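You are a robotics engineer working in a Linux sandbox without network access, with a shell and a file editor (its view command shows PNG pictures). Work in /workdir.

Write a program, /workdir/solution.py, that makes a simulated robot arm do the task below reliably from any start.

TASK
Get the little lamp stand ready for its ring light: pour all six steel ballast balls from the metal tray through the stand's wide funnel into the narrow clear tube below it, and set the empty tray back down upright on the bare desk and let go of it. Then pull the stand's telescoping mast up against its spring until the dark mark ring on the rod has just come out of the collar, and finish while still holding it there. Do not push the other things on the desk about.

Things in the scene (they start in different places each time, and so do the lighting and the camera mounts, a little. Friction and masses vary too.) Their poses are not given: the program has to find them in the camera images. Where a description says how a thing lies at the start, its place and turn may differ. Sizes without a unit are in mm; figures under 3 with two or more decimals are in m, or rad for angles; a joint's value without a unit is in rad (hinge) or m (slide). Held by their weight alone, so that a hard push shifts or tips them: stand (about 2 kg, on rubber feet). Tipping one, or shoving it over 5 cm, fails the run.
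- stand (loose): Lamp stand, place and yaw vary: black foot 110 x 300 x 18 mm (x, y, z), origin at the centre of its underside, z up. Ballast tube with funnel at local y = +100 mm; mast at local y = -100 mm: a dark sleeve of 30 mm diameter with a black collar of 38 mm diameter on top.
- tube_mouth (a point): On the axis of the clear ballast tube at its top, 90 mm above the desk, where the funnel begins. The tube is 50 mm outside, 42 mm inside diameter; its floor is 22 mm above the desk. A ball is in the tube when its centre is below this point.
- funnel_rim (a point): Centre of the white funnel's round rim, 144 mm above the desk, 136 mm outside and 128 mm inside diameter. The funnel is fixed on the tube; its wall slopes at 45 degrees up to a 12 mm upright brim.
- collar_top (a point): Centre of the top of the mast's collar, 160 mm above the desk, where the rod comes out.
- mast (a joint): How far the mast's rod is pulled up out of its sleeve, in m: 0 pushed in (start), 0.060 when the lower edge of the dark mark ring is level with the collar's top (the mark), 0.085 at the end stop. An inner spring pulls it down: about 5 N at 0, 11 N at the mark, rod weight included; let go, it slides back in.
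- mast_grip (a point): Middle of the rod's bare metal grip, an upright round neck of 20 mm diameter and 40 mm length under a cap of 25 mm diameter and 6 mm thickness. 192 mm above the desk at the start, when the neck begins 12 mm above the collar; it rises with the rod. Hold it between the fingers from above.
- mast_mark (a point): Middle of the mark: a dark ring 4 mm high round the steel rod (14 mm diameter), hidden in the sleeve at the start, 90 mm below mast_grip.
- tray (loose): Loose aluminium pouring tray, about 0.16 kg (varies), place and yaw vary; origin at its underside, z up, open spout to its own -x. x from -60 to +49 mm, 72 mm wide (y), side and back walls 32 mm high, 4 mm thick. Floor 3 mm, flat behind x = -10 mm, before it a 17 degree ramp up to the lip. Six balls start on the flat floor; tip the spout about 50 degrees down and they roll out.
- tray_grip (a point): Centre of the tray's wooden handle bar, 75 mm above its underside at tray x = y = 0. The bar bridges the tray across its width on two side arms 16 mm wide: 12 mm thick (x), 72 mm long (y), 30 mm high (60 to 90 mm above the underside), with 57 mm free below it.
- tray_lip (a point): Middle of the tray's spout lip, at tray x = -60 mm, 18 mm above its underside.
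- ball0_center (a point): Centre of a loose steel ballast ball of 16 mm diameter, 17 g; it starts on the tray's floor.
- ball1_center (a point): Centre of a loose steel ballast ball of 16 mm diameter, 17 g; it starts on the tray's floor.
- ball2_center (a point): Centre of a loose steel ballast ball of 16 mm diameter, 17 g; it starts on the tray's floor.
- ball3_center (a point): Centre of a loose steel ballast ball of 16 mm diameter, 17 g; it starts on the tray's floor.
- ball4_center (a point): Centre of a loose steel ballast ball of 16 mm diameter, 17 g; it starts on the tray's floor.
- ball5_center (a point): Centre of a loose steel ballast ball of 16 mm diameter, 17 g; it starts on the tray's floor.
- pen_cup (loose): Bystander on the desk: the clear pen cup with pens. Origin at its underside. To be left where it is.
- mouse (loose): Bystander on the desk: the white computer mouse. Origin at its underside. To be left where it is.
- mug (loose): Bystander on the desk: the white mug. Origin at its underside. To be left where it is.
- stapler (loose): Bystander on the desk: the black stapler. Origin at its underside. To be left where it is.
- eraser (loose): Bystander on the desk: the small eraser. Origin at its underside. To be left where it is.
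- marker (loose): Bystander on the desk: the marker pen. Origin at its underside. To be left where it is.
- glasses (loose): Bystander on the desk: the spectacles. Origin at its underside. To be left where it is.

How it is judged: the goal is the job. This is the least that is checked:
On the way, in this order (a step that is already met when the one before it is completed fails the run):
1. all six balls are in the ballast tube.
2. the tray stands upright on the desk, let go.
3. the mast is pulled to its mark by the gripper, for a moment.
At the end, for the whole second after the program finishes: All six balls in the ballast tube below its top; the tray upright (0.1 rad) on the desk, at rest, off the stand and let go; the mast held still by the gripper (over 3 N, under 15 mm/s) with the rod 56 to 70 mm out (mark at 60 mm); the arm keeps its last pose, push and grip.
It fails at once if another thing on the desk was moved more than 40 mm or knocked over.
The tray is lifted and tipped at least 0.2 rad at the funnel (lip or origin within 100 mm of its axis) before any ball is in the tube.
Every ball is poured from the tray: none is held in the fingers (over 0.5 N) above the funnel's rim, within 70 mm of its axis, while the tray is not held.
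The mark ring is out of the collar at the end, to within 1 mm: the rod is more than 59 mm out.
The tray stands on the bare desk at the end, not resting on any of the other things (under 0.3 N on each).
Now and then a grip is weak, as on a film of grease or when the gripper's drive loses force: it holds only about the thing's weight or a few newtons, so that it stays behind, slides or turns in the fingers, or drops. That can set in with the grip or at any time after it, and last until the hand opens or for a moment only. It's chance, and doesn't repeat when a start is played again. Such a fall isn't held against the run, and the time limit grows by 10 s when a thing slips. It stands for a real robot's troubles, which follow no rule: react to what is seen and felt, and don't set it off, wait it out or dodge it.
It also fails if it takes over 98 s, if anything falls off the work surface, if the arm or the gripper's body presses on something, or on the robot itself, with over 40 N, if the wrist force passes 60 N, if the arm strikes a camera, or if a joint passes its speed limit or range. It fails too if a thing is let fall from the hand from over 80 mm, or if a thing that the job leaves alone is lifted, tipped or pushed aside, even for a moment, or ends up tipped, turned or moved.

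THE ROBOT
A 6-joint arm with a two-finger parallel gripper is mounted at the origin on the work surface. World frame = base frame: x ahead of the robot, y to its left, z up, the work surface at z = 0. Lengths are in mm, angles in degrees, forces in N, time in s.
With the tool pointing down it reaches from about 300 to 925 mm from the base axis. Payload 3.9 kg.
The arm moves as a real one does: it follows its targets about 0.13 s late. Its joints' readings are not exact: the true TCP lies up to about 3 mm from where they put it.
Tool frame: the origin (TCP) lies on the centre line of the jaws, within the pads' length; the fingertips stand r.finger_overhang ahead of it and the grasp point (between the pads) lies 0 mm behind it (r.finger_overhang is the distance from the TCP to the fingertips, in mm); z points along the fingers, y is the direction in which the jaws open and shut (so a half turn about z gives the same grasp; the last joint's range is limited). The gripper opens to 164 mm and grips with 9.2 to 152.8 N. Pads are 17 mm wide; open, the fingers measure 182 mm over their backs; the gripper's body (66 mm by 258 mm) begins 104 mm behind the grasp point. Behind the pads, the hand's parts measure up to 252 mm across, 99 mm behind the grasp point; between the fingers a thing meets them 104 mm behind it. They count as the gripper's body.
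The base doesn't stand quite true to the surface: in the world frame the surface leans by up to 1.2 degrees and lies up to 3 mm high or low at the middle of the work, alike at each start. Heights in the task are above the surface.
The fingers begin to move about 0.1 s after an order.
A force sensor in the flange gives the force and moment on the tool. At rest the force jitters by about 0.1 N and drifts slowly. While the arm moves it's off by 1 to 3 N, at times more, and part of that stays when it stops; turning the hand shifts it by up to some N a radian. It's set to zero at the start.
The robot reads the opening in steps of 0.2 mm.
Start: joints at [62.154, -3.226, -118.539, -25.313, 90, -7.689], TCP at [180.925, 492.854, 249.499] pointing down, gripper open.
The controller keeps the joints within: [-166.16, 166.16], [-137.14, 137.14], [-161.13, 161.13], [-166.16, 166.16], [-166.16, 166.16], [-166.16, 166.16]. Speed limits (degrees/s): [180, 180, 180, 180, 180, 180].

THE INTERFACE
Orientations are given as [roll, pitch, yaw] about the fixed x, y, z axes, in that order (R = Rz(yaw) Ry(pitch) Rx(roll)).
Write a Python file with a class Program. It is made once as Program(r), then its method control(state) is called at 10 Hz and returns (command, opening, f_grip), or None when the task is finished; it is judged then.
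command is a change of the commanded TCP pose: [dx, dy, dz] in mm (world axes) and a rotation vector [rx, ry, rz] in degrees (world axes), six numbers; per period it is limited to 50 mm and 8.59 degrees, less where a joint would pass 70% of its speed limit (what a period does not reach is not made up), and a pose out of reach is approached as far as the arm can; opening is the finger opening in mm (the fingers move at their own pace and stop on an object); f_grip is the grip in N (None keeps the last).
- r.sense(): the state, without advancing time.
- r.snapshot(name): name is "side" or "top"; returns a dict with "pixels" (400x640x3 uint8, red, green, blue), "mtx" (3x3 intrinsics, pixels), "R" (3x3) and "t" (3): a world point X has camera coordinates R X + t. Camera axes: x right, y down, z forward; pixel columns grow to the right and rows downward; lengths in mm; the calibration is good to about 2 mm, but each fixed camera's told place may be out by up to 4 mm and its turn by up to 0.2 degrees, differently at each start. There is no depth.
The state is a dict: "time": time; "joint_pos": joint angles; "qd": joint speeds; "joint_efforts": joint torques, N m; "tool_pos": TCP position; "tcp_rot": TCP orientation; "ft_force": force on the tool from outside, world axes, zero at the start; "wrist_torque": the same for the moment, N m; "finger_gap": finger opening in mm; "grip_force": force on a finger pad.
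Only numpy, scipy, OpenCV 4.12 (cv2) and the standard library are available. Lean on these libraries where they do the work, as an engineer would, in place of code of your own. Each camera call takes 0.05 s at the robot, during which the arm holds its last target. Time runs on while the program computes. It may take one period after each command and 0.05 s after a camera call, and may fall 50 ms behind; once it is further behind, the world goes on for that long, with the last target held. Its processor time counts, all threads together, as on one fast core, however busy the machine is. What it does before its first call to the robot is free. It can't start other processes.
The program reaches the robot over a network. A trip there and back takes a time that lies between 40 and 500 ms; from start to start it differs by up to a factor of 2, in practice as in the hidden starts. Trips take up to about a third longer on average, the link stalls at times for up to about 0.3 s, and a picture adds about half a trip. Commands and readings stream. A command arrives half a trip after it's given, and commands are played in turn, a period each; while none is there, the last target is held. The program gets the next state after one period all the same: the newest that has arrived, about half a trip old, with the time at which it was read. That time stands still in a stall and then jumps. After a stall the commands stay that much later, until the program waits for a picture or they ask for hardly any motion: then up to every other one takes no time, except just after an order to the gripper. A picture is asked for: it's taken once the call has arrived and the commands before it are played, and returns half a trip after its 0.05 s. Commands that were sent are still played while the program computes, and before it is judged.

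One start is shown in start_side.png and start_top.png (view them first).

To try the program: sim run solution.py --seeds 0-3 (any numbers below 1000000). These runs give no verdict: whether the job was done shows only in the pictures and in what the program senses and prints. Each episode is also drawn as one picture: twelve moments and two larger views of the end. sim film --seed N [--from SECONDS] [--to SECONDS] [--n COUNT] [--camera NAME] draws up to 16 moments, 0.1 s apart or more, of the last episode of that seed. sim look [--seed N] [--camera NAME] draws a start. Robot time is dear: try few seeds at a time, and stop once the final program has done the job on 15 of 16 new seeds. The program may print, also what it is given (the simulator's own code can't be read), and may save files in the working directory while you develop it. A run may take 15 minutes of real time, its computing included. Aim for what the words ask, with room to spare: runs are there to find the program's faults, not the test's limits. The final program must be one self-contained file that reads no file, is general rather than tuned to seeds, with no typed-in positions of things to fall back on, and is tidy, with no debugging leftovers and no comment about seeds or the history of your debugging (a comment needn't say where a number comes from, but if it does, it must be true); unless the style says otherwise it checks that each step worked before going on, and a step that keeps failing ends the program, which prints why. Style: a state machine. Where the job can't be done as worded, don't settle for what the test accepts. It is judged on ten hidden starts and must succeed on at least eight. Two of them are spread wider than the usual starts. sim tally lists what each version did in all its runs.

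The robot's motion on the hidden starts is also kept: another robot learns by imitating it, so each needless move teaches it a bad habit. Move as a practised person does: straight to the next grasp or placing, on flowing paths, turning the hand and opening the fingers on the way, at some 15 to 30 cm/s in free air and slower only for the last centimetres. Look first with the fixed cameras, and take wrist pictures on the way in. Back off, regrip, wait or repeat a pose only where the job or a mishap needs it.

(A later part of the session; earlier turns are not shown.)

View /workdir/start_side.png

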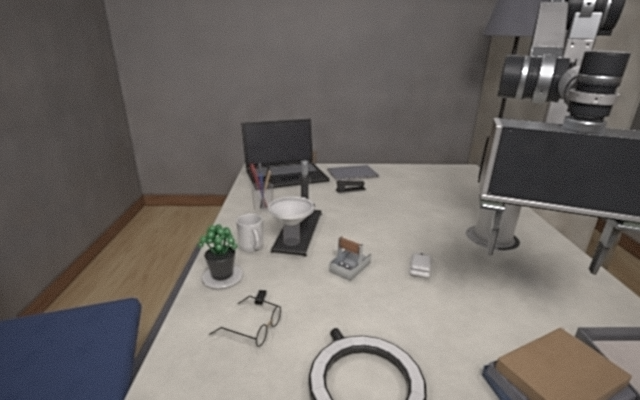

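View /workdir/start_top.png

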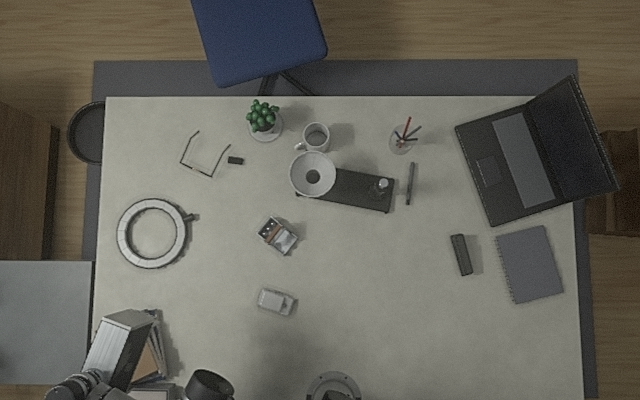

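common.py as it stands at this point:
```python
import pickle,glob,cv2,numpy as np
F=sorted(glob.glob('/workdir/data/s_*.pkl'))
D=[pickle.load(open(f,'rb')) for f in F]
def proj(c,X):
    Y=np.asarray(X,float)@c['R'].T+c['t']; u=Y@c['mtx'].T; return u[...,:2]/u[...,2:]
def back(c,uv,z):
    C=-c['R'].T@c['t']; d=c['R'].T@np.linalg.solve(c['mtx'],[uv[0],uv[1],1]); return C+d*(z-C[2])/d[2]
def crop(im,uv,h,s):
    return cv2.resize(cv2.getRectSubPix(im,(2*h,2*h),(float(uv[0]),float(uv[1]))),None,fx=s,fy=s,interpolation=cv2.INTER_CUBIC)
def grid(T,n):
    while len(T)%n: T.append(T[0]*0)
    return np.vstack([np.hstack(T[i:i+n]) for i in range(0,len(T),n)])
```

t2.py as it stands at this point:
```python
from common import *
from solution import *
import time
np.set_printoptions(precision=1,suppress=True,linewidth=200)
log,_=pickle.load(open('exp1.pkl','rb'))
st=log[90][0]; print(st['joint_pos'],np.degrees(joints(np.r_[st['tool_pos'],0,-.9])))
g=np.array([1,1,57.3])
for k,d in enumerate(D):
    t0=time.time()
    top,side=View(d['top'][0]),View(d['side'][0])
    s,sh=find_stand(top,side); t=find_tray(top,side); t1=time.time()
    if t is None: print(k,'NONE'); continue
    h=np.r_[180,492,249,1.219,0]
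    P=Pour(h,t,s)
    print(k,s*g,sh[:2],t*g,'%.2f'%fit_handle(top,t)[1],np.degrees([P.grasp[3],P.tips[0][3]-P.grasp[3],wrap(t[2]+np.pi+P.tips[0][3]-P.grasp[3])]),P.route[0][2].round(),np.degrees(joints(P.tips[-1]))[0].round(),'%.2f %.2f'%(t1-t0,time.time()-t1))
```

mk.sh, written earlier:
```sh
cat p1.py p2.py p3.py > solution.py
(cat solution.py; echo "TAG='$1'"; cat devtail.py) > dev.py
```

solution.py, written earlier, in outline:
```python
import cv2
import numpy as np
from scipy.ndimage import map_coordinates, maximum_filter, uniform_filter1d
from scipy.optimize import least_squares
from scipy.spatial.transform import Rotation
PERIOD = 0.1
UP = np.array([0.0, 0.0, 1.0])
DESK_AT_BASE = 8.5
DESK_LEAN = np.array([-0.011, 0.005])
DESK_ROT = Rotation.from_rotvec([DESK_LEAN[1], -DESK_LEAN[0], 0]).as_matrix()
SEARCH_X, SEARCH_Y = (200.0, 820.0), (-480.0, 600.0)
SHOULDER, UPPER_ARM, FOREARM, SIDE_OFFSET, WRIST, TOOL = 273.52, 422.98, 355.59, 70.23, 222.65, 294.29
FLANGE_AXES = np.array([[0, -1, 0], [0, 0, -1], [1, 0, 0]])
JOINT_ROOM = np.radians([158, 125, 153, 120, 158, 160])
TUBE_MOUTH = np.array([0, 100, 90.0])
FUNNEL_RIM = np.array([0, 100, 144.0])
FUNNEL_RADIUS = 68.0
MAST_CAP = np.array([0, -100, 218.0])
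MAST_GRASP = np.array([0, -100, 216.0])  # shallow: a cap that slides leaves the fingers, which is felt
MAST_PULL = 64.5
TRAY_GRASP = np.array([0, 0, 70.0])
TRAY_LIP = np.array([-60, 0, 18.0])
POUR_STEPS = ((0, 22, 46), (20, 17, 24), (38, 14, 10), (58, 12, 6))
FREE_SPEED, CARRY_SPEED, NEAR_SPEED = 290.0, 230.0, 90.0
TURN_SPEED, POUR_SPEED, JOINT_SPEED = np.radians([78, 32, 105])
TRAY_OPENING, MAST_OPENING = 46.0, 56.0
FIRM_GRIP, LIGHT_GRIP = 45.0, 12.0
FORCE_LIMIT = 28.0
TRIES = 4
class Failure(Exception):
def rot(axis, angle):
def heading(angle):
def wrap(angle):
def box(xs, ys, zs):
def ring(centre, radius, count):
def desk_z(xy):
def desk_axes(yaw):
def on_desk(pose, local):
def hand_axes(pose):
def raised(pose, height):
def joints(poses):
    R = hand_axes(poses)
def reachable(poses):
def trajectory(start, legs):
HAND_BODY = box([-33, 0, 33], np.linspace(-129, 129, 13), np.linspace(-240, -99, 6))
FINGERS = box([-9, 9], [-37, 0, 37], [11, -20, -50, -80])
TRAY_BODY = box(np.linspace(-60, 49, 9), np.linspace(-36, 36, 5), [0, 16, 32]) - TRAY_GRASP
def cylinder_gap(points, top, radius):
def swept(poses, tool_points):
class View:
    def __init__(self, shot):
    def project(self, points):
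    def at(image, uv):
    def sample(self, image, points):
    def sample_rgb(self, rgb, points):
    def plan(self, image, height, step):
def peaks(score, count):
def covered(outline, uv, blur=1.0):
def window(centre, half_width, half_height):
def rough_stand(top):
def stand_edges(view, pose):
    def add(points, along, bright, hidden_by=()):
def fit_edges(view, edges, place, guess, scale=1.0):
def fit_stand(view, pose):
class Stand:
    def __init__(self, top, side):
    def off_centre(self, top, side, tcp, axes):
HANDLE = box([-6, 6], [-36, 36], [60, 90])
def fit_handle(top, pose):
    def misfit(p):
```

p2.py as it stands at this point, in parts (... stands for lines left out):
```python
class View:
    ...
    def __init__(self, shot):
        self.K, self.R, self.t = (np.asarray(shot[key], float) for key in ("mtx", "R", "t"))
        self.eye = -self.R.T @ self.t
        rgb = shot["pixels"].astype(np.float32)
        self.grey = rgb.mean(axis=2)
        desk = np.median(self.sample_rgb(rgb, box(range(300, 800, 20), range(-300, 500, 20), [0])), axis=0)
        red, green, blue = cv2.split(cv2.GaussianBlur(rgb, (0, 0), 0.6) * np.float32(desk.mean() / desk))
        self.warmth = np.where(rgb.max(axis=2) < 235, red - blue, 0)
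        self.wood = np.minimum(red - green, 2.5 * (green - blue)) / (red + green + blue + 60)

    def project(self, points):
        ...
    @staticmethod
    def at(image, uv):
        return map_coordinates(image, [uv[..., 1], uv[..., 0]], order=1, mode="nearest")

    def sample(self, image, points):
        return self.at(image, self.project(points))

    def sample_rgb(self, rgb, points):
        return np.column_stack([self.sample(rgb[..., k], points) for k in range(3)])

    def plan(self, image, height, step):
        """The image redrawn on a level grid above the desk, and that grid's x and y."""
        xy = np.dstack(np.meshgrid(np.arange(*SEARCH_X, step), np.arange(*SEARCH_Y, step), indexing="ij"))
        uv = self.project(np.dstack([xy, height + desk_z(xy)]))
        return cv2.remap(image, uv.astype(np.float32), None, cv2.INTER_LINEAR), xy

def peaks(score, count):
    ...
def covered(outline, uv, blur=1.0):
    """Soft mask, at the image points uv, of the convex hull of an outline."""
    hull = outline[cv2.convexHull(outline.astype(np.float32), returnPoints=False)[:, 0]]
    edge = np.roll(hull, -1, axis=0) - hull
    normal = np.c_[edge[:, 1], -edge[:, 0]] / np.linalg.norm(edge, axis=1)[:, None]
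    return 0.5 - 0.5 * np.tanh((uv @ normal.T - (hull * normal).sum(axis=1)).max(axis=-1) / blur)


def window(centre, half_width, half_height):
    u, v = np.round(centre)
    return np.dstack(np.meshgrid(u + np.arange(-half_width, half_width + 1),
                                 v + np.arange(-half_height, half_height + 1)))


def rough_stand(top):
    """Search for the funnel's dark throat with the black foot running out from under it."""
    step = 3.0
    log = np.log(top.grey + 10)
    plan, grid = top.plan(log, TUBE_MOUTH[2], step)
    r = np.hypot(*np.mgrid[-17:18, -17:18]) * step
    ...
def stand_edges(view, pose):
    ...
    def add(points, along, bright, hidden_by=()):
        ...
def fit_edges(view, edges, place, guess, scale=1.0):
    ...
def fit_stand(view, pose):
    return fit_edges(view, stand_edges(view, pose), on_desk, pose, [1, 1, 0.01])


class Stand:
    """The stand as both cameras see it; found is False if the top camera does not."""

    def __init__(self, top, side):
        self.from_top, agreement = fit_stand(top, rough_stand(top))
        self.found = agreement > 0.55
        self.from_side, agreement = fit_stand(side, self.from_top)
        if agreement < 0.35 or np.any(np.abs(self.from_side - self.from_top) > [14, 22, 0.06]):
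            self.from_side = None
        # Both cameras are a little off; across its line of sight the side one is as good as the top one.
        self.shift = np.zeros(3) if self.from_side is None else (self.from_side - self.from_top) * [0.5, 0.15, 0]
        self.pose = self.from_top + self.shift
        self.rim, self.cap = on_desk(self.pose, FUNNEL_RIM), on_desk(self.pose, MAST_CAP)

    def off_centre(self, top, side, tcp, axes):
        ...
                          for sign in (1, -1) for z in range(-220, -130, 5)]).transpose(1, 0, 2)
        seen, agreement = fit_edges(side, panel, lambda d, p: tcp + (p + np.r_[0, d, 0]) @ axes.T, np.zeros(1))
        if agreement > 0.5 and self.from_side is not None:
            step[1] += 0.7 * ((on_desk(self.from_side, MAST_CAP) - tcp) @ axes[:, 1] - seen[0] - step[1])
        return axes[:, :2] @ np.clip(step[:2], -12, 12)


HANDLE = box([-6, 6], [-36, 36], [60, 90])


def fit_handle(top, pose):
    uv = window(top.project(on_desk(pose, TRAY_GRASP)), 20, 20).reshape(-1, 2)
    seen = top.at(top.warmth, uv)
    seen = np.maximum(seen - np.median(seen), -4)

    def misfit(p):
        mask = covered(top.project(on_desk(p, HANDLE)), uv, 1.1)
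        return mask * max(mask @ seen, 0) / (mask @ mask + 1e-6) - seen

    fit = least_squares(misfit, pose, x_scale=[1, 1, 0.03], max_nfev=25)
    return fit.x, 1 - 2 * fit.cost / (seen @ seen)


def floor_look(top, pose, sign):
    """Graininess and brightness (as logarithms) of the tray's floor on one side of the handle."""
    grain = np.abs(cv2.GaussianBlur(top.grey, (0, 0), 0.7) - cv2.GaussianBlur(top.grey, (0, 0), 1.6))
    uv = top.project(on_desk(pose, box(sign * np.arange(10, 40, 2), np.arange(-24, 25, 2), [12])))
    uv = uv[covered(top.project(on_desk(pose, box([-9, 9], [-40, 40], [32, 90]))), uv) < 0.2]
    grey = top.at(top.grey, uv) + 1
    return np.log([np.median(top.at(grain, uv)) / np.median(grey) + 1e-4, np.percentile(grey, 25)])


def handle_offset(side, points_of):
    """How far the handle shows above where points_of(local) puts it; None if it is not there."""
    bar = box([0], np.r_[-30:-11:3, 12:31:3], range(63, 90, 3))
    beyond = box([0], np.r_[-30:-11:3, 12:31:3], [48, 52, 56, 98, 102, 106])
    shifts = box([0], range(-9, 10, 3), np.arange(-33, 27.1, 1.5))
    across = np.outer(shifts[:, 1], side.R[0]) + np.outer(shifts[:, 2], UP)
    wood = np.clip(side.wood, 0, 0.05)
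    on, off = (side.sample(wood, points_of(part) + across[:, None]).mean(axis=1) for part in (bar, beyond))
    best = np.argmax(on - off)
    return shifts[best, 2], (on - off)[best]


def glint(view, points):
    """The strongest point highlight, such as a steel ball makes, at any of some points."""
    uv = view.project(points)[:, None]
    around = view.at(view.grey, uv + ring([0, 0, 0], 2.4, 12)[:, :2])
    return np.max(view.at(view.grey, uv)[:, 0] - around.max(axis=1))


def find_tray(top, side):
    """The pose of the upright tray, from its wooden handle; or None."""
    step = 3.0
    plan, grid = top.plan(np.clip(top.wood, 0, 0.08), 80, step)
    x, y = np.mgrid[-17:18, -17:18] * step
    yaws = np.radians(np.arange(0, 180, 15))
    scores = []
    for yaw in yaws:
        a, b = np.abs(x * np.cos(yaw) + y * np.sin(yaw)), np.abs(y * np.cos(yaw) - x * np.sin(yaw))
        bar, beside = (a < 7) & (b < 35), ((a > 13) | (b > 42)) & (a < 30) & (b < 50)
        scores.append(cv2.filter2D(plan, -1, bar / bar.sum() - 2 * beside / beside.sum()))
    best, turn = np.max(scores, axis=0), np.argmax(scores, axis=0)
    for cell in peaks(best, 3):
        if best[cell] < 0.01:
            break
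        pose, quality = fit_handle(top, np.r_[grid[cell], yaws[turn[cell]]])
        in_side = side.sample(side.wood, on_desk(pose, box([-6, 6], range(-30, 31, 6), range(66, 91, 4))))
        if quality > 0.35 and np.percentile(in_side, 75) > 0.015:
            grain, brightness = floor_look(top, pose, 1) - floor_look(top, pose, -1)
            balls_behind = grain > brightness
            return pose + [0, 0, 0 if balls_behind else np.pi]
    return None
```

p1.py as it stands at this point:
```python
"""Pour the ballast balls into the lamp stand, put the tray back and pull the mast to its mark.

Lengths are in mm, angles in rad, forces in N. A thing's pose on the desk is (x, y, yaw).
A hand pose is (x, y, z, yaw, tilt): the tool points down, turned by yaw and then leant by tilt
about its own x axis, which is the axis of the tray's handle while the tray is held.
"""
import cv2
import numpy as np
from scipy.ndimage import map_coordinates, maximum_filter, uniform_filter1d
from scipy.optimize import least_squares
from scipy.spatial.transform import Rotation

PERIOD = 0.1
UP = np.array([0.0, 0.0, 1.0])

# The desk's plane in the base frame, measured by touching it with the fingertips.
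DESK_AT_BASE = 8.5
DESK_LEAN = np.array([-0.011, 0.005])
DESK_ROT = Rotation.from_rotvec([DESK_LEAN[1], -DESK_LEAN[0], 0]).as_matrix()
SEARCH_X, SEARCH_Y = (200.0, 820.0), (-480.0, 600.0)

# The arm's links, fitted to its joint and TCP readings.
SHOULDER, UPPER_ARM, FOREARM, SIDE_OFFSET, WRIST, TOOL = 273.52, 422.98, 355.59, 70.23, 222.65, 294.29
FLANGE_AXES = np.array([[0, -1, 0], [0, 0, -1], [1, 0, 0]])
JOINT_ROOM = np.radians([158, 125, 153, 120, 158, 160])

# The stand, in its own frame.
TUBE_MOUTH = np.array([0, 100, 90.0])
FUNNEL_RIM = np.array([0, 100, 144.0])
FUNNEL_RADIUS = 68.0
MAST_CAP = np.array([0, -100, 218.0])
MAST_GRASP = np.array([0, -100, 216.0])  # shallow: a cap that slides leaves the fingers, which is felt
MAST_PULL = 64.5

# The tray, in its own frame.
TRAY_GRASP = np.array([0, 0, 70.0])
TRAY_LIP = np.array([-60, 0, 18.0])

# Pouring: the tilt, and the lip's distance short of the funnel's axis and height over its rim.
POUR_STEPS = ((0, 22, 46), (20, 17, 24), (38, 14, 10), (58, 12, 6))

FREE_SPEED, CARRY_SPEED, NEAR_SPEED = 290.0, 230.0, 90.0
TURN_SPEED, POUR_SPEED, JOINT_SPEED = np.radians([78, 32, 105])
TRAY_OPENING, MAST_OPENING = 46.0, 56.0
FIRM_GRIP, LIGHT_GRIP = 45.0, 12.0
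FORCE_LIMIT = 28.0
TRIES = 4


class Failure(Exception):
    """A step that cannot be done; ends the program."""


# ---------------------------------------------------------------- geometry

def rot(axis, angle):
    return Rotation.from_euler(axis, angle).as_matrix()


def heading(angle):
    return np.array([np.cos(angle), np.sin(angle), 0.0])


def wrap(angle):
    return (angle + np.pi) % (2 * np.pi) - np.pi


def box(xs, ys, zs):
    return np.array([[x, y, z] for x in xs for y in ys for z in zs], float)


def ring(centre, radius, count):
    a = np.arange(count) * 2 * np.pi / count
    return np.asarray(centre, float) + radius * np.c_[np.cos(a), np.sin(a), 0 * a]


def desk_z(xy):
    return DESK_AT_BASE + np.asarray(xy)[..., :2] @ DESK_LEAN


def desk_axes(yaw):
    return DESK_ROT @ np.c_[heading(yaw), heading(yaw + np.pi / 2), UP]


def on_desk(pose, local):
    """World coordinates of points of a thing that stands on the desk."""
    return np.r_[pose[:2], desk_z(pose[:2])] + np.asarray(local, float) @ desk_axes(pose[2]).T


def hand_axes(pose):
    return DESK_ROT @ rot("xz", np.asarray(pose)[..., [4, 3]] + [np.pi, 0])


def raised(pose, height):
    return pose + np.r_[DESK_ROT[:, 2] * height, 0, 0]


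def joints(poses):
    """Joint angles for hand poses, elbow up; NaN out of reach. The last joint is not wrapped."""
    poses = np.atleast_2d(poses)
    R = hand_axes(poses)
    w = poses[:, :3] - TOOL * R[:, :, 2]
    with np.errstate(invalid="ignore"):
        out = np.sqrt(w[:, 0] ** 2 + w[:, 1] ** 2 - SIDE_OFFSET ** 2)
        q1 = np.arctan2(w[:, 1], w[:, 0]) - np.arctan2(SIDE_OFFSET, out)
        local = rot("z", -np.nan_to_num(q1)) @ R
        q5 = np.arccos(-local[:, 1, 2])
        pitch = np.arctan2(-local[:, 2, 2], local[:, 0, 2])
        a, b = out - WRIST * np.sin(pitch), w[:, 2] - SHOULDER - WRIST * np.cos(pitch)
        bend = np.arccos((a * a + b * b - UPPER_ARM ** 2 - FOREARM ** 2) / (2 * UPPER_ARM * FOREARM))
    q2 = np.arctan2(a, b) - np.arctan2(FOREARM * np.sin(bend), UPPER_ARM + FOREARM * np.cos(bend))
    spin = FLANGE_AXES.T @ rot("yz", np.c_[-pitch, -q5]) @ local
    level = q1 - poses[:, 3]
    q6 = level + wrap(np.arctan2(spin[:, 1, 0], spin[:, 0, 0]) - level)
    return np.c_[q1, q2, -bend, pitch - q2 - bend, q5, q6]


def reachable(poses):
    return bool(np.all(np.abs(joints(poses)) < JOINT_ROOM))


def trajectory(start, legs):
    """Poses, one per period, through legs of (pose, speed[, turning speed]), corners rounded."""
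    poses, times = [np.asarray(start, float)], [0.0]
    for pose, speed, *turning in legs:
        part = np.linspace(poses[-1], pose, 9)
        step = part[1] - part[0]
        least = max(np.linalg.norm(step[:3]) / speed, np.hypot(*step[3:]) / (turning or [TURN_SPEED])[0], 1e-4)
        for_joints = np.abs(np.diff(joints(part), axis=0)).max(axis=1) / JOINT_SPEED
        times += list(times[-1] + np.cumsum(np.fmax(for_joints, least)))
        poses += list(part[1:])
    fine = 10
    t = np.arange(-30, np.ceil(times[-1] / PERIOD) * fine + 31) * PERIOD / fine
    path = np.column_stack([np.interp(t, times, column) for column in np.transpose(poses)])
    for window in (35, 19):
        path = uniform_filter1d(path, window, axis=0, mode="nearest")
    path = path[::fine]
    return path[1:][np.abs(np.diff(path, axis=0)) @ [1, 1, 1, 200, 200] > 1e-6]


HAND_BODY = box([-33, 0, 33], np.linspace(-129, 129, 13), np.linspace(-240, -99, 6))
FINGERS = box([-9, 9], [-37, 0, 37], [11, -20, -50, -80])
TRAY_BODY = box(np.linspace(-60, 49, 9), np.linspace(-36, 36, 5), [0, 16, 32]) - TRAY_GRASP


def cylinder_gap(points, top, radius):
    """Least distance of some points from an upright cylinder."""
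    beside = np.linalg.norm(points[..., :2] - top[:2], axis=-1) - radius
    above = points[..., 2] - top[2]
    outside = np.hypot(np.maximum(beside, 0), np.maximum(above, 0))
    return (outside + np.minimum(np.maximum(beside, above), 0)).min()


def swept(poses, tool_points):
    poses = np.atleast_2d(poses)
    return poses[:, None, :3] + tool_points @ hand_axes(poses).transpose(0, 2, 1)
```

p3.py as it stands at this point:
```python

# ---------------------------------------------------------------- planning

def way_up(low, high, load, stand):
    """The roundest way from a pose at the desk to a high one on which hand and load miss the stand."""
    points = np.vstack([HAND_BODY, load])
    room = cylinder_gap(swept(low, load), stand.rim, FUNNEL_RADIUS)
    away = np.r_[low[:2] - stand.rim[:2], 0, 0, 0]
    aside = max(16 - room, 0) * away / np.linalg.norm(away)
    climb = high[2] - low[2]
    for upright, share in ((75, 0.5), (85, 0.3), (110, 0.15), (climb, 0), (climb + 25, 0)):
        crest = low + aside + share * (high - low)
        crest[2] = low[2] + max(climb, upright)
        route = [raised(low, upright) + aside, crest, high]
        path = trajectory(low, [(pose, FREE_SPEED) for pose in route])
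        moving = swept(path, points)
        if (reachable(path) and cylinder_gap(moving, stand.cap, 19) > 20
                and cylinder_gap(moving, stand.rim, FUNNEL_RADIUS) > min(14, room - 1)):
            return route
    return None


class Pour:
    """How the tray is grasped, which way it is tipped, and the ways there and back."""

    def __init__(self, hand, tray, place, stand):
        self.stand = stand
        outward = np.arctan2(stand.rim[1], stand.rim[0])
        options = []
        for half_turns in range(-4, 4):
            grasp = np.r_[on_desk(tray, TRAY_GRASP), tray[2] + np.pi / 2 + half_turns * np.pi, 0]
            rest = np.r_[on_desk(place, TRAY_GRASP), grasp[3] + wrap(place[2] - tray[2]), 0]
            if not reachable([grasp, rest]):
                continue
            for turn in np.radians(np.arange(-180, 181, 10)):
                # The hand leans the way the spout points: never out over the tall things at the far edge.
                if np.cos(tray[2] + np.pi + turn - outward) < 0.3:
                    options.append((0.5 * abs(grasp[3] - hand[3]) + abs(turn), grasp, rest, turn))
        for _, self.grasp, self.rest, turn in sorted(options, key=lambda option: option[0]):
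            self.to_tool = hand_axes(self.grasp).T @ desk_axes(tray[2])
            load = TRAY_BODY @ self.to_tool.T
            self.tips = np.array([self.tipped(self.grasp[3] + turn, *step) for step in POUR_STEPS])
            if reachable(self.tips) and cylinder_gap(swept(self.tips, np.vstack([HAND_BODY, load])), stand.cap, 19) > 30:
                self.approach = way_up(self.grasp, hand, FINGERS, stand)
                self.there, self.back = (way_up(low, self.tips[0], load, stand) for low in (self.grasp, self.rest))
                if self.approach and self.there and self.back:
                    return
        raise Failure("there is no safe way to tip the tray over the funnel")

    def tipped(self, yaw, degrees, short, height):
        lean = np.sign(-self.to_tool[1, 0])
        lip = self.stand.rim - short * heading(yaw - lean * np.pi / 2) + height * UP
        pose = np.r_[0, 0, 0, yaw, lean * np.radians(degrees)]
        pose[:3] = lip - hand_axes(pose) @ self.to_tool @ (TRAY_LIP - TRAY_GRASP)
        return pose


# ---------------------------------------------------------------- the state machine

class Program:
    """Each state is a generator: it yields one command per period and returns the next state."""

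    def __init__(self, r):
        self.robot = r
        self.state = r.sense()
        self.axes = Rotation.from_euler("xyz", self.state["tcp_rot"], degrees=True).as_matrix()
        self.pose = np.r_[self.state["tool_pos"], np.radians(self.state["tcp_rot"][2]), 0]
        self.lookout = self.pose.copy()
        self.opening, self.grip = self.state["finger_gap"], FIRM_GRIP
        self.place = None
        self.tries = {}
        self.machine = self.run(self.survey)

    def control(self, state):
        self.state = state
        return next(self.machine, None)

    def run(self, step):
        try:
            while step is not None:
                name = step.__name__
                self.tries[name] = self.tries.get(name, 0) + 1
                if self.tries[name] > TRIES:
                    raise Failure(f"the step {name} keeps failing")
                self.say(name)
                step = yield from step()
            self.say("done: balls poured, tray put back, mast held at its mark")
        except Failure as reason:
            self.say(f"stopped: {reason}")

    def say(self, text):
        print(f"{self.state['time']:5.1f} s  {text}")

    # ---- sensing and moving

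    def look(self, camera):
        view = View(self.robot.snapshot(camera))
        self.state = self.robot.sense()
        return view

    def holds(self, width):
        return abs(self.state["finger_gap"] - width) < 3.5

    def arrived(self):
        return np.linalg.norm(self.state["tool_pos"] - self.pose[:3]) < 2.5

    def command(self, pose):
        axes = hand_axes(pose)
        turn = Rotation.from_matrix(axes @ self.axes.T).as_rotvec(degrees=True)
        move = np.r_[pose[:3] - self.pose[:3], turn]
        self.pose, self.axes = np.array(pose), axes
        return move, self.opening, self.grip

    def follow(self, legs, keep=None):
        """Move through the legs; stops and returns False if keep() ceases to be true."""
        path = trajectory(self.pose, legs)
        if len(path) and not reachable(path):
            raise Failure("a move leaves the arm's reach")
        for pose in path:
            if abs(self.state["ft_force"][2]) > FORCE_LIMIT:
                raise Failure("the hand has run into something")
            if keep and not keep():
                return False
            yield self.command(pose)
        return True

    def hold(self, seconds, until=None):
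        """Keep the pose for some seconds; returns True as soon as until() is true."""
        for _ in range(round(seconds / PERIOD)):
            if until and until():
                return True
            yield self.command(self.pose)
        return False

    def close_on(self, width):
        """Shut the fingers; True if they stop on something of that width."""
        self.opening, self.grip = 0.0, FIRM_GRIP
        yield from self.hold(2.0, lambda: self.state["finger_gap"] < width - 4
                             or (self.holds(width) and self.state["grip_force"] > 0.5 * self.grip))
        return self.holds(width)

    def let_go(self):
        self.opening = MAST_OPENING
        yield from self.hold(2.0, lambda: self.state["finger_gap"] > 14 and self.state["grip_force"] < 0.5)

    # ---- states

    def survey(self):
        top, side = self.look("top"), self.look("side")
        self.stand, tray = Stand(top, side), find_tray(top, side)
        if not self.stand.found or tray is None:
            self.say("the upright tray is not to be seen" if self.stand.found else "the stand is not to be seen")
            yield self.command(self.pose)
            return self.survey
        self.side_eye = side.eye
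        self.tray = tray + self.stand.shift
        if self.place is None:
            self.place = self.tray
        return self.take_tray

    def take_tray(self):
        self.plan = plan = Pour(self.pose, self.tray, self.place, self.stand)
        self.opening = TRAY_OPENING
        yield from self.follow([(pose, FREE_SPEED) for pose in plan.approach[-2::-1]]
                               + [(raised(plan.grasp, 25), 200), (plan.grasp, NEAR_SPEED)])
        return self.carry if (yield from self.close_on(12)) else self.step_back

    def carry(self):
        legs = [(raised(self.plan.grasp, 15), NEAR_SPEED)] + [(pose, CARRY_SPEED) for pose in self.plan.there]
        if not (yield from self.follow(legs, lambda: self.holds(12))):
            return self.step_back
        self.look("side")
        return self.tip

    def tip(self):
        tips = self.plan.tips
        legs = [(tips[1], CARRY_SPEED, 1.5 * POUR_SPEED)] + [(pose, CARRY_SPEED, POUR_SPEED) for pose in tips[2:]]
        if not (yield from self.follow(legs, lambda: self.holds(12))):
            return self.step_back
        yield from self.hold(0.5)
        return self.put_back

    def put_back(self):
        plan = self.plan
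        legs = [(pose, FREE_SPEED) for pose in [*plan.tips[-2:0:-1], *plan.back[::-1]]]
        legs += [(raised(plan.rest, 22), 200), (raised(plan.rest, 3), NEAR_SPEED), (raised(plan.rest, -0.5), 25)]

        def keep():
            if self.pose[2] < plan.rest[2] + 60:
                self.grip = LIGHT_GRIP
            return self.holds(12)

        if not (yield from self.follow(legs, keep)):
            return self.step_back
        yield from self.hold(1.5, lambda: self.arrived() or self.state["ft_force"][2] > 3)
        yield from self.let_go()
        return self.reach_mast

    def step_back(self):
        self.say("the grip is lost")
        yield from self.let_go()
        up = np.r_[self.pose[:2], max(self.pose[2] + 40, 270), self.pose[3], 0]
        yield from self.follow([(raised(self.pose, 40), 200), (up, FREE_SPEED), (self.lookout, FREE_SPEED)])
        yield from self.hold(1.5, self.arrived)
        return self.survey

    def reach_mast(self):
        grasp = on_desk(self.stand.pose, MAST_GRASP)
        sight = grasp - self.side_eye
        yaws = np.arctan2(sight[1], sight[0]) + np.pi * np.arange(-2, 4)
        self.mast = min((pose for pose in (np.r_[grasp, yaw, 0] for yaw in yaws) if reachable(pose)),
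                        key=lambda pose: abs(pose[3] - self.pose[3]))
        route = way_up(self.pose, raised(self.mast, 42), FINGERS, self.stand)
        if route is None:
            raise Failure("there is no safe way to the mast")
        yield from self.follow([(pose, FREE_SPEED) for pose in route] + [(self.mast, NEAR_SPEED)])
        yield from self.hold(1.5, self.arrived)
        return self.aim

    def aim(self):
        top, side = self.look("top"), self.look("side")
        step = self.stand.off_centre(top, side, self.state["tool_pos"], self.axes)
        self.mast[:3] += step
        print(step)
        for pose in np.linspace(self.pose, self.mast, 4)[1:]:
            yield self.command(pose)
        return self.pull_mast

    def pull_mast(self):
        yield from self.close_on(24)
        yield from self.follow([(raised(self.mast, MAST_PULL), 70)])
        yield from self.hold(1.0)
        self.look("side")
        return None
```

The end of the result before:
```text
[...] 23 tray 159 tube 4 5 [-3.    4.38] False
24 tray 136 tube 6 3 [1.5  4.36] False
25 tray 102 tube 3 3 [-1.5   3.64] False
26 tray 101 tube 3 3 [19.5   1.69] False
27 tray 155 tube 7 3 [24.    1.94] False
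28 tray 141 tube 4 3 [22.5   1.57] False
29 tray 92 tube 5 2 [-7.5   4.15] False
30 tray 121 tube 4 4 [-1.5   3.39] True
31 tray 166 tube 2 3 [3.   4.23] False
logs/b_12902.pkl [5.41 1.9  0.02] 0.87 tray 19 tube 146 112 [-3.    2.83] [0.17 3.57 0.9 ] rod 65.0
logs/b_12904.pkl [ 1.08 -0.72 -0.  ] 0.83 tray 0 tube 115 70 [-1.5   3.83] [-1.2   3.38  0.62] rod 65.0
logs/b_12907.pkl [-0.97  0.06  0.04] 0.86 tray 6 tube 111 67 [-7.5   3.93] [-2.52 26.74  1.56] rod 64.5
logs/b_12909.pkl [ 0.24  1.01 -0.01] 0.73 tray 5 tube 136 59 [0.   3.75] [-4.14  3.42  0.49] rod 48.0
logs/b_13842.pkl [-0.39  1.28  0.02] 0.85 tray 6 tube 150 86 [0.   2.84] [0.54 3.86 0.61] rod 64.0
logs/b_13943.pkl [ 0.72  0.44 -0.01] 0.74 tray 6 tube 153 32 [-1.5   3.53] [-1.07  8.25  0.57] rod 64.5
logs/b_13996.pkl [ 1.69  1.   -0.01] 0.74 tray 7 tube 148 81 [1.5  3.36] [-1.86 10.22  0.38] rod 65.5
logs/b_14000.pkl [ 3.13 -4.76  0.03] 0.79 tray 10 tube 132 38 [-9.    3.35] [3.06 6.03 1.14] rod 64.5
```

```bash
cd /workdir; python3 - <<'E'
s=open('p2.py').read()
a=s.index("def handle_offset")
s=s[:a]+'''def find_tray(top, side):
    """The pose of the upright tray as the top camera sees it, from its wooden handle; or None."""
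    step = 3.0
    plan, grid = top.plan(np.clip(top.wood, 0, 0.08), 80, step)
    x, y = np.mgrid[-17:18, -17:18] * step
    yaws = np.radians(np.arange(0, 180, 15))
    scores = []
    for yaw in yaws:
        a, b = np.abs(x * np.cos(yaw) + y * np.sin(yaw)), np.abs(y * np.cos(yaw) - x * np.sin(yaw))
        bar, beside = (a < 7) & (b < 35), ((a > 13) | (b > 42)) & (a < 30) & (b < 50)
        scores.append(cv2.filter2D(plan, -1, bar / bar.sum() - 2 * beside / beside.sum()))
    best, turn = np.max(scores, axis=0), np.argmax(scores, axis=0)
    for cell in peaks(best, 3):
        pose, quality = fit_handle(top, np.r_[grid[cell], yaws[turn[cell]]])
        in_side = side.sample(side.wood, on_desk(pose, box([-9, -3, 3, 9], range(-30, 31, 6), range(66, 95, 4))))
        if best[cell] > 0.01 and quality > 0.45 and np.percentile(in_side, 90) > 0.015:
            # The balls make the floor at the back grainy and dark; the ramp to the spout is smooth.
            grain, brightness = floor_look(top, pose, 1) - floor_look(top, pose, -1)
            return pose + [0, 0, 0 if grain > brightness else np.pi]
    return None


def handle_sag(side, world_of):
    """How far the handle shows below where world_of(tray points) puts it; 0 if it does not show."""
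    ends = np.r_[-30:-11:3, 12:31:3]
    bar, beyond = box([0], ends, range(63, 90, 3)), box([0], ends, [48, 52, 56, 98, 102, 106])
    across, sag = box(range(-9, 10, 3), np.arange(-9, 33, 1.5), [0]).T[:2]
    shifts = np.outer(across, side.R[0]) - np.outer(sag, UP)
    wood = np.clip(side.wood, 0, 0.05)
    on, off = (side.sample(wood, world_of(part) + shifts[:, None]).mean(axis=1) for part in (bar, beyond))
    best = np.argmax(on - off)
    return sag[best] if on[best] - off[best] > 0.015 else 0.0


def glints(view, uv):
    """Whether there is a point highlight, as a steel ball makes, at any of the image points."""
    around = view.at(view.grey, uv[:, None] + ring([0, 0, 0], 2.4, 12)[:, :2])
    return np.max(view.at(view.grey, uv) - around.max(axis=1)) > 38


def balls_in_tray(top, pose):
    uv = top.project(on_desk(pose, box(np.arange(-40, 41, 1.5), np.arange(-26, 27, 1.5), [18])))
    return glints(top, uv[clear_of_handle(top, pose, uv)])


def balls_in_tube(top, stand):
    inside = box(np.arange(-15, 16, 1.5), np.arange(-15, 16, 1.5), [0]) + TUBE_MOUTH - 48 * UP
    return glints(top, top.project(on_desk(stand.from_top, inside)))

'''
s=s.replace('''def floor_look(''','''def clear_of_handle(top, pose, uv):
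    return covered(top.project(on_desk(pose, box([-9, 9], [-40, 40], [32, 90]))), uv) < 0.2


def floor_look(''').replace("uv = uv[covered(top.project(on_desk(pose, box([-9, 9], [-40, 40], [32, 90]))), uv) < 0.2]","uv = uv[clear_of_handle(top, pose, uv)]")
s=s.replace('''def fit_handle(top, pose):
''','''def fit_handle(top, pose):
    """Fit the handle's outline to the wood colour; returns the tray's pose and the share explained."""
''')
s=s.replace("    def __init__(self, top, side):\n        self.from_top, agreement = fit_stand(top, rough_stand(top))","    def __init__(self, top, side, earlier=None):\n        self.from_top, agreement = fit_stand(top, earlier.from_top if earlier else rough_stand(top))")
s=s.replace('''        desk = np.median(self.sample_rgb(rgb, box(range(300, 800, 20), range(-300, 500, 20), [0])), axis=0)
''','''        on_top = box(range(300, 800, 20), range(-300, 500, 20), [0])
        desk = np.array([np.median(self.sample(channel, on_top)) for channel in cv2.split(rgb)])
''').replace('''    def sample_rgb(self, rgb, points):
        return np.column_stack([self.sample(rgb[..., k], points) for k in range(3)])

''','')
s=s.replace('''def window(centre, half_width, half_height):
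    u, v = np.round(centre)
    return np.dstack(np.meshgrid(u + np.arange(-half_width, half_width + 1),
                                 v + np.arange(-half_height, half_height + 1)))


''','').replace("uv = window(top.project(on_desk(pose, TRAY_GRASP)), 20, 20).reshape(-1, 2)","uv = np.round(top.project(on_desk(pose, TRAY_GRASP))) + np.mgrid[-20:21, -20:21].reshape(2, -1).T")
s=s.replace("HANDLE = box([-6, 6], [-36, 36], [60, 90])\n\n\n","")
open('p2.py','w').write(s)
s=open('p1.py').read()
s=s.replace("TRAY_BODY =","HANDLE = box([-6, 6], [-36, 36], [60, 90])\nTRAY_BODY =")
s=s.replace("FIRM_GRIP, LIGHT_GRIP = 45.0, 12.0","HANDLE_GAP, CAP_GAP = 12.0, 24.0\nFIRM_GRIP, LIGHT_GRIP = 45.0, 10.0").replace("TRIES = 4","TRIES = 5")
s=s.replace("MAST_PULL = 64.5","MAST_PULL = 64.5\nSPRING_PRELOAD, SPRING_RATE = 5.0, 0.1")
s=s.replace("(20, 17, 24), (38, 14, 10), (58, 12, 6)","(20, 17, 27), (38, 14, 13), (58, 12, 8)")
open('p1.py','w').write(s)
E
cat > p3.py <<'E'

# ---------------------------------------------------------------- planning

def way_up(low, high, load, stand):
    """The roundest way from a low pose to a high one on which hand and load miss the stand; or None."""
    room = cylinder_gap(swept(low, load), stand.rim, FUNNEL_RADIUS)
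    away = np.r_[low[:2] - stand.rim[:2], 0, 0, 0]
    aside = max(16 - room, 0) * away / np.linalg.norm(away)
    climb = high[2] - low[2]
    routes = [[high]] if climb < 30 else []
    for upright, share in ((75, 0.5), (85, 0.3), (110, 0.15), (160, 0), (200, 0)):
        crest = low + aside + share * (high - low)
        crest[2] = low[2] + max(climb, upright)
        routes.append([raised(low, upright) + aside, crest, high])
    for route in routes:
        path = trajectory(low, [(pose, FREE_SPEED) for pose in route])
        moving = swept(path, np.vstack([HAND_BODY, load]))
        if (reachable(path) and cylinder_gap(moving, stand.cap, 19) > 20
                and cylinder_gap(moving, stand.rim, FUNNEL_RADIUS) > min(14, room - 1)):
            return route
    return None


class TrayPlan:
    """How the tray is grasped, which way it is tipped if it holds balls, and the ways there and back."""

    def __init__(self, hand, tray, place, stand, loaded):
        self.stand = stand
        outward = np.arctan2(stand.rim[1], stand.rim[0])
        # The hand leans the way the spout points: never out over the tall things at the desk's far edge.
        turns = [turn for turn in np.radians(np.arange(-220, 221, 10))
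                 if np.cos(tray[2] + np.pi + turn - outward) < 0.3]
        options = []
        for half_turns in range(-4, 4):
            grasp = np.r_[on_desk(tray, TRAY_GRASP), tray[2] + np.pi / 2 + half_turns * np.pi, 0]
            rest = np.r_[on_desk(place, TRAY_GRASP), grasp[3] + wrap(2 * (place[2] - tray[2])) / 2, 0]
            if reachable([grasp, rest]):
                options += [(0.5 * abs(grasp[3] - hand[3]) + abs(turn), grasp, rest, turn)
                            for turn in (turns if loaded else [0])]
        for _, self.grasp, self.rest, turn in sorted(options, key=lambda option: option[0]):
            self.to_tool = hand_axes(self.grasp).T @ desk_axes(tray[2])
            load = TRAY_BODY @ self.to_tool.T
            if loaded:
                self.tips = np.array([self.tipped(self.grasp[3] + turn, *step) for step in POUR_STEPS])
            else:
                self.tips = raised(self.rest, 100)[None]
            moving = swept(self.tips, np.vstack([HAND_BODY, load]))
            if reachable(self.tips) and cylinder_gap(moving, stand.cap, 19) > 30:
                self.approach = way_up(self.grasp, hand, FINGERS, stand)
                self.there, self.back = (way_up(low, self.tips[0], load, stand) for low in (self.grasp, self.rest))
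                if self.approach and self.there and self.back:
                    return
        raise Failure("there is no safe way to handle the tray")

    def tipped(self, yaw, degrees, short, height):
        lean = np.sign(-self.to_tool[1, 0])
        lip = self.stand.rim - short * heading(yaw - lean * np.pi / 2) + height * UP
        pose = np.r_[0, 0, 0, yaw, lean * np.radians(degrees)]
        return np.r_[lip - self.held(pose, TRAY_LIP[None])[0], pose[3:]]

    def held(self, pose, local):
        """World coordinates of points of the tray in a hand at that pose."""
        return swept(pose, (local - TRAY_GRASP) @ self.to_tool.T)[0]


# ---------------------------------------------------------------- the state machine

class Program:
    """Each state is a generator: it yields one command per period and returns the next state.

    survey > reach_tray > grip_tray > carry > tip > put_back > reach_mast > inspect > pull_mast
    A lost tray leads to step_back and a new survey; a weak or sliding grip is taken again.
    """

    def __init__(self, r):
        self.robot = r
        self.state = r.sense()
        self.axes = Rotation.from_euler("xyz", self.state["tcp_rot"], degrees=True).as_matrix()
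        self.pose = np.r_[self.state["tool_pos"], np.radians(self.state["tcp_rot"][2]), 0]
        self.lookout = self.pose.copy()
        self.opening, self.grip = self.state["finger_gap"], FIRM_GRIP
        self.unloaded = 0.0
        self.stand = self.tray = self.place = self.plan = self.mast = self.side_eye = None
        self.loaded = True
        self.trail = []
        self.machine = self.run(self.survey)

    def control(self, state):
        self.state = state
        return next(self.machine, None)

    def run(self, step):
        tries = Counter()
        try:
            while step is not None:
                tries[step.__name__] += 1
                if tries[step.__name__] > TRIES:
                    raise Failure(f"the step {step.__name__} keeps failing")
                self.say(step.__name__)
                step = yield from step()
            self.say("done: balls poured, tray put back, mast held at its mark")
        except Failure as reason:
            self.say(f"stopped: {reason}")

    def say(self, text):
        print(f"{self.state['time']:5.1f} s  {text}")

    # ---- sensing

    def look(self, camera):
        view = View(self.robot.snapshot(camera))
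        self.state = self.robot.sense()
        return view

    def lift(self):
        """Upward force on the hand since it last began to close; valid with the tool pointing down."""
        return self.state["ft_force"][2] - self.unloaded

    def holds(self, gap):
        return abs(self.state["finger_gap"] - gap) < 3.5 and self.state["grip_force"] > 0.4 * self.grip

    def empty_handed(self):
        return self.state["finger_gap"] < HANDLE_GAP - 3.5

    def arrived(self, within=2.5):
        return np.linalg.norm(self.state["tool_pos"] - self.pose[:3]) < within

    def in_place(self, tray):
        return np.linalg.norm(tray[:2] - self.place[:2]) < 18 and abs(np.sin(tray[2] - self.place[2])) < 0.25

    # ---- moving

    def command(self, pose):
        axes = hand_axes(pose)
        turn = Rotation.from_matrix(axes @ self.axes.T).as_rotvec(degrees=True)
        move = np.r_[pose[:3] - self.pose[:3], turn]
        self.pose, self.axes = np.array(pose), axes
        self.trail.append(self.pose)
        return move, self.opening, self.grip

    def follow(self, legs, keep=None):
        """Move through the legs; stops and returns False if keep() ceases to be true."""
        path = trajectory(self.pose, legs)
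        if not reachable(np.vstack([self.pose, path])):
            raise Failure("a move leaves the arm's reach")
        for pose in path:
            if keep and not keep():
                return False
            if abs(self.state["ft_force"][2]) > FORCE_LIMIT:
                raise Failure("the hand has run into something")
            yield self.command(pose)
        return True

    def hold(self, seconds, until=None):
        """Keep the pose for some seconds; returns True as soon as until() is true."""
        for _ in range(round(seconds / PERIOD)):
            if until and until():
                return True
            yield self.command(self.pose)
        return False

    def close_on(self, gap):
        """Shut the fingers; True if they stop at that gap and grip."""
        self.opening, self.grip = 0.0, FIRM_GRIP
        free, stopped = [self.state["ft_force"][2]], []
        while len(stopped) < 5 and len(free) < 30 and not self.holds(gap):
            yield self.command(self.pose)
            (free if self.state["finger_gap"] > gap + 8 else stopped).append(self.state["ft_force"][2])
        self.unloaded = np.median(free[-3:])
        return self.holds(gap)

    def let_go(self):
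        self.opening = MAST_OPENING
        clear = min(self.state["finger_gap"] + 8, self.opening - 2)
        if not (yield from self.hold(3.0, lambda: self.state["finger_gap"] > clear)):
            raise Failure("the fingers do not open")

    def set_down(self, way, rest):
        """Take the tray along the way, stand it on the desk by feel and let go; False if it is lost."""
        def keep():
            low = self.pose[2] < rest[2] + 60
            if low:
                self.grip = LIGHT_GRIP  # the stiff arm then slides the handle rather than presses on it
            return not self.empty_handed() and not (low and self.lift() > 7)

        def standing():
            return self.lift() > 2 or self.empty_handed()

        legs = [(pose, FREE_SPEED) for pose in way]
        legs += [(raised(rest, height), speed) for height, speed in ((22, 200), (3, NEAR_SPEED), (-1, 25))
                 if way or rest[2] + height < self.pose[2]]
        if not (yield from self.follow(legs, keep)):
            yield from self.hold(0.3, self.empty_handed)
        yield from self.hold(1.0, standing)
        while not standing():
            if self.pose[2] < rest[2] - 22:
                raise Failure("the tray does not meet the desk")
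            yield self.command(raised(self.pose, -1))
        if self.empty_handed():
            return False
        yield from self.let_go()
        return True

    # ---- states

    def survey(self):
        top, side = self.look("top"), self.look("side")
        stand, tray = Stand(top, side, self.stand), find_tray(top, side)
        if not stand.found or tray is None:
            self.say("no upright tray is to be seen" if stand.found else "the stand is not to be seen")
            self.stand = None
            yield self.command(self.pose)
            return self.survey
        self.stand, self.tray, self.side_eye = stand, tray + stand.shift, side.eye
        if self.place is None:
            self.place = self.tray
        else:
            self.loaded = balls_in_tray(top, tray)
        if not self.loaded and not balls_in_tube(top, stand):
            raise Failure("the balls are spilt")
        return self.reach_tray if self.loaded or not self.in_place(self.tray) else self.reach_mast

    def reach_tray(self):
        self.plan = plan = TrayPlan(self.pose, self.tray, self.place, self.stand, self.loaded)
        self.opening = TRAY_OPENING
        yield from self.follow([(pose, FREE_SPEED) for pose in plan.approach[-2::-1]]
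                               + [(raised(plan.grasp, 25), 200), (plan.grasp, NEAR_SPEED)])
        return self.grip_tray

    def grip_tray(self):
        if (yield from self.close_on(HANDLE_GAP)):
            return self.carry
        if abs(self.state["finger_gap"] - HANDLE_GAP) > 3.5:
            return self.step_back
        yield from self.let_go()
        return self.grip_tray

    def carry(self):
        self.trail = []
        legs = [(raised(self.plan.grasp, 15), NEAR_SPEED)] + [(pose, CARRY_SPEED) for pose in self.plan.there]
        if not (yield from self.follow(legs, lambda: self.holds(HANDLE_GAP))):
            return self.retrace
        return self.tip if self.loaded else self.put_back

    def tip(self):
        plan = self.plan
        sag = handle_sag(self.look("side"), lambda local: plan.held(self.pose, local))
        if sag > 6:  # more than the camera's error: the tray has slid, so the hand keeps that much further off
            plan.tips[:, :3] -= (sag - 6) * hand_axes(plan.tips)[:, :, 2]
        legs = [(pose, CARRY_SPEED, speed * POUR_SPEED) for pose, speed in zip(plan.tips[1:], (1.5, 1, 1))]
        if not (yield from self.follow(legs, lambda: self.holds(HANDLE_GAP))):
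            return self.retrace
        yield from self.hold(0.5, self.empty_handed)
        return self.put_back

    def put_back(self):
        plan = self.plan
        if (yield from self.set_down([*plan.tips[-2::-1], *plan.back[-2::-1]], plan.rest)):
            return self.reach_mast
        return self.step_back

    def retrace(self):
        """The grip is failing: take the tray back the way it came and grip it afresh."""
        grasp = self.plan.grasp
        way = [pose for pose in self.trail[::-2] if pose[2] > grasp[2] + 22]
        if self.empty_handed() or not (yield from self.set_down(way, grasp)):
            return self.step_back
        if self.pose[2] > grasp[2] + 1:
            yield from self.follow([(grasp, NEAR_SPEED)])
        return self.grip_tray

    def step_back(self):
        """Take the hand out of the cameras' way."""
        yield from self.let_go()
        clear = raised(self.pose, 60)
        lookout = self.lookout.copy()
        lookout[3] += np.clip(self.pose[3] - lookout[3], -2.2, 2.2)
        crest = clear + 0.3 * (lookout - clear)
        crest[2] = max(clear[2], lookout[2])
        yield from self.follow([(pose, FREE_SPEED) for pose in (clear, crest, lookout)])
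        yield from self.hold(2.0, self.arrived)
        return self.survey

    def reach_mast(self):
        # The jaws open across the side camera's line of sight, so that it can centre them.
        grasp = on_desk(self.stand.pose, MAST_GRASP)
        sight = grasp - self.side_eye
        yaws = np.arctan2(sight[1], sight[0]) + np.pi * np.arange(-2, 4)
        for yaw in sorted(yaws, key=lambda yaw: abs(yaw - self.pose[3])):
            self.mast = np.r_[grasp, yaw, 0]
            route = reachable(self.mast) and way_up(self.pose, raised(self.mast, 42), FINGERS, self.stand)
            if route:
                yield from self.follow([(pose, FREE_SPEED) for pose in route] + [(self.mast, NEAR_SPEED)])
                yield from self.hold(2.0, self.arrived)
                return self.inspect
        raise Failure("there is no safe way to the mast")

    def inspect(self):
        """Check the pour and the tray now that the hand is off them, and centre the hand on the mast."""
        top = self.look("top")
        tray, quality = fit_handle(top, self.place - self.stand.shift)
        if (quality < 0.45 or not self.in_place(tray + self.stand.shift)
                or balls_in_tray(top, tray) or not balls_in_tube(top, self.stand)):
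            return self.step_back
        side = self.look("side")
        self.mast[:3] += self.stand.off_centre(top, side, self.state["tool_pos"], self.axes)
        for pose in np.linspace(self.pose, self.mast, 4)[1:]:
            yield self.command(pose)
        return self.pull_mast

    def pull_mast(self):
        def shortfall():
            out = self.state["tool_pos"][2] - self.mast[2]
            return SPRING_PRELOAD + SPRING_RATE * out + self.lift() if out > 8 else 0.0

        def slipping():
            return not self.holds(CAP_GAP) or shortfall() > 3

        if (yield from self.close_on(CAP_GAP)):
            if (yield from self.follow([(raised(self.mast, MAST_PULL), 70)], lambda: not slipping())):
                yield from self.hold(2.0, lambda: slipping() or self.arrived(1.5))
                if not (yield from self.hold(0.3, slipping)) and self.arrived() and shortfall() < 2:
                    return None
        elif abs(self.state["finger_gap"] - CAP_GAP) > 3.5:
            return self.step_back
        self.say("the grip on the mast is failing")
        if not self.empty_handed():
            yield from self.follow([(raised(self.mast, min(15, self.pose[2] - self.mast[2])), NEAR_SPEED)])
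        yield from self.let_go()
        yield from self.hold(2.0, lambda: self.state["finger_gap"] > MAST_OPENING - 15)
        yield from self.follow([(self.mast, NEAR_SPEED)])
        return self.pull_mast
E
sed -i 's/^import cv2$/from collections import Counter\n\nimport cv2/' p1.py
sh mk.sh c
cat > t2.py <<'E'
from common import *
from solution import *
import time
np.set_printoptions(precision=1,suppress=True,linewidth=200)
out=[]
for k,d in enumerate(D):
  for j in (0,1):
    top,side=View(d['top'][j]),View(d['side'][j])
    S=Stand(top,side); t=find_tray(top,side)
    if t is None: print(k,'NONE'); continue
    ins=side.sample(side.wood, on_desk(t, box([-9, -3, 3, 9], range(-30, 31, 6), range(66, 95, 4))))
    g,b=floor_look(top,t,1)-floor_look(top,t,-1)
    out.append([np.percentile(ins,90)*100,fit_handle(top,t)[1]*100,g-b,S.found,balls_in_tray(top,t),not balls_in_tube(top,S)])
print(np.min(out,0))
rng=np.random.default_rng(0); h=np.r_[180,492,249,1.219,0]
class St: pass
bad=0;n=0;tm=0;turn=[]
while n<400:
    S=St(); S.pose=np.r_[rng.uniform(380,680),rng.uniform(-260,100),rng.uniform(-1.1,1.1)]; S.rim,S.cap=on_desk(S.pose,FUNNEL_RIM),on_desk(S.pose,MAST_CAP)
    t=np.r_[rng.uniform(320,680),rng.uniform(110,450),rng.uniform(0,6.28)]
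    if np.linalg.norm(t[:2]-S.rim[:2])<130: continue
    n+=1;t0=time.time()
    try:
        P=TrayPlan(h,t,t,S,True); turn.append(abs(P.tips[0][3]-P.grasp[3]))
        grasp=on_desk(S.pose,MAST_GRASP); sight=grasp-[600,1070,615]; yaws=np.arctan2(sight[1], sight[0]) + np.pi * np.arange(-2, 4)
        if not any(reachable(np.r_[grasp,y,0]) and way_up(P.rest,raised(np.r_[grasp,y,0],42),FINGERS,S) for y in yaws): raise Failure('mast')
        path=trajectory(P.tips[-1],[(p,FREE_SPEED) for p in [*P.tips[-2::-1],*P.back[-2::-1],P.rest]])
        p2=trajectory(h,[(p,FREE_SPEED) for p in [*P.approach[-2::-1],P.grasp]])
        p3=trajectory(P.tips[0],[(p,CARRY_SPEED,POUR_SPEED) for p in P.tips[1:]])
        if not all(map(reachable,(path,p2,p3))): raise Failure('reach')
        for q in (path,p2,p3):
            assert np.degrees(np.abs(np.diff(joints(q),axis=0)).max())<12 and np.degrees(np.hypot(*np.diff(q[:,3:],axis=0).T).max())<8.4
    except Failure as e: bad+=1; print(e,S.pose*[1,1,57.3],t*[1,1,57.3])
    tm=max(tm,time.time()-t0)
print(bad,tm,np.degrees(np.percentile(turn,[50,90,100])))
E
python3 t2.py
```

```text
[ 4.4 68.3  1.5  0.   1.   1. ]
there is no safe way to handle the tray [ 663.1 -188.3    1.5] [328.6 165.5 317.9]
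there is no safe way to handle the tray [462.1  77.7 -59.8] [386.5 192.2 263.4]
there is no safe way to handle the tray [635.4  60.1 -53.5] [323.4 209.5 144.2]
there is no safe way to handle the tray [ 557.7 -185.5   13.9] [325.1 148.   58. ]
there is no safe way to handle the tray [ 544.1 -126.8   13.3] [326.  166.1 194.3]
there is no safe way to handle the tray [394.4 -23.7 -61.5] [338.9 117.9 206.2]
reach [405.2 -41.8  21.6] [435.5 421.3  55.6]
there is no safe way to handle the tray [ 413.3 -109.   -13. ] [500.  194.8 117.4]
there is no safe way to handle the tray [591.5 -64.9  27.8] [336.1 168.9 115.1]
there is no safe way to handle the tray [ 647.  -136.5    8.2] [367.  127.8 302.4]
there is no safe way to handle the tray [ 389.4 -123.5   46.3] [368.4 111.8 173.5]
there is no safe way to handle the tray [ 543.8 -241.4   20.2] [354.7 146.1 144.9]
there is no safe way to handle the tray [663.5 -75.8  18.3] [325.2 156.7 294.1]
13 0.42699360847473145 [ 20.  80. 120.]
```

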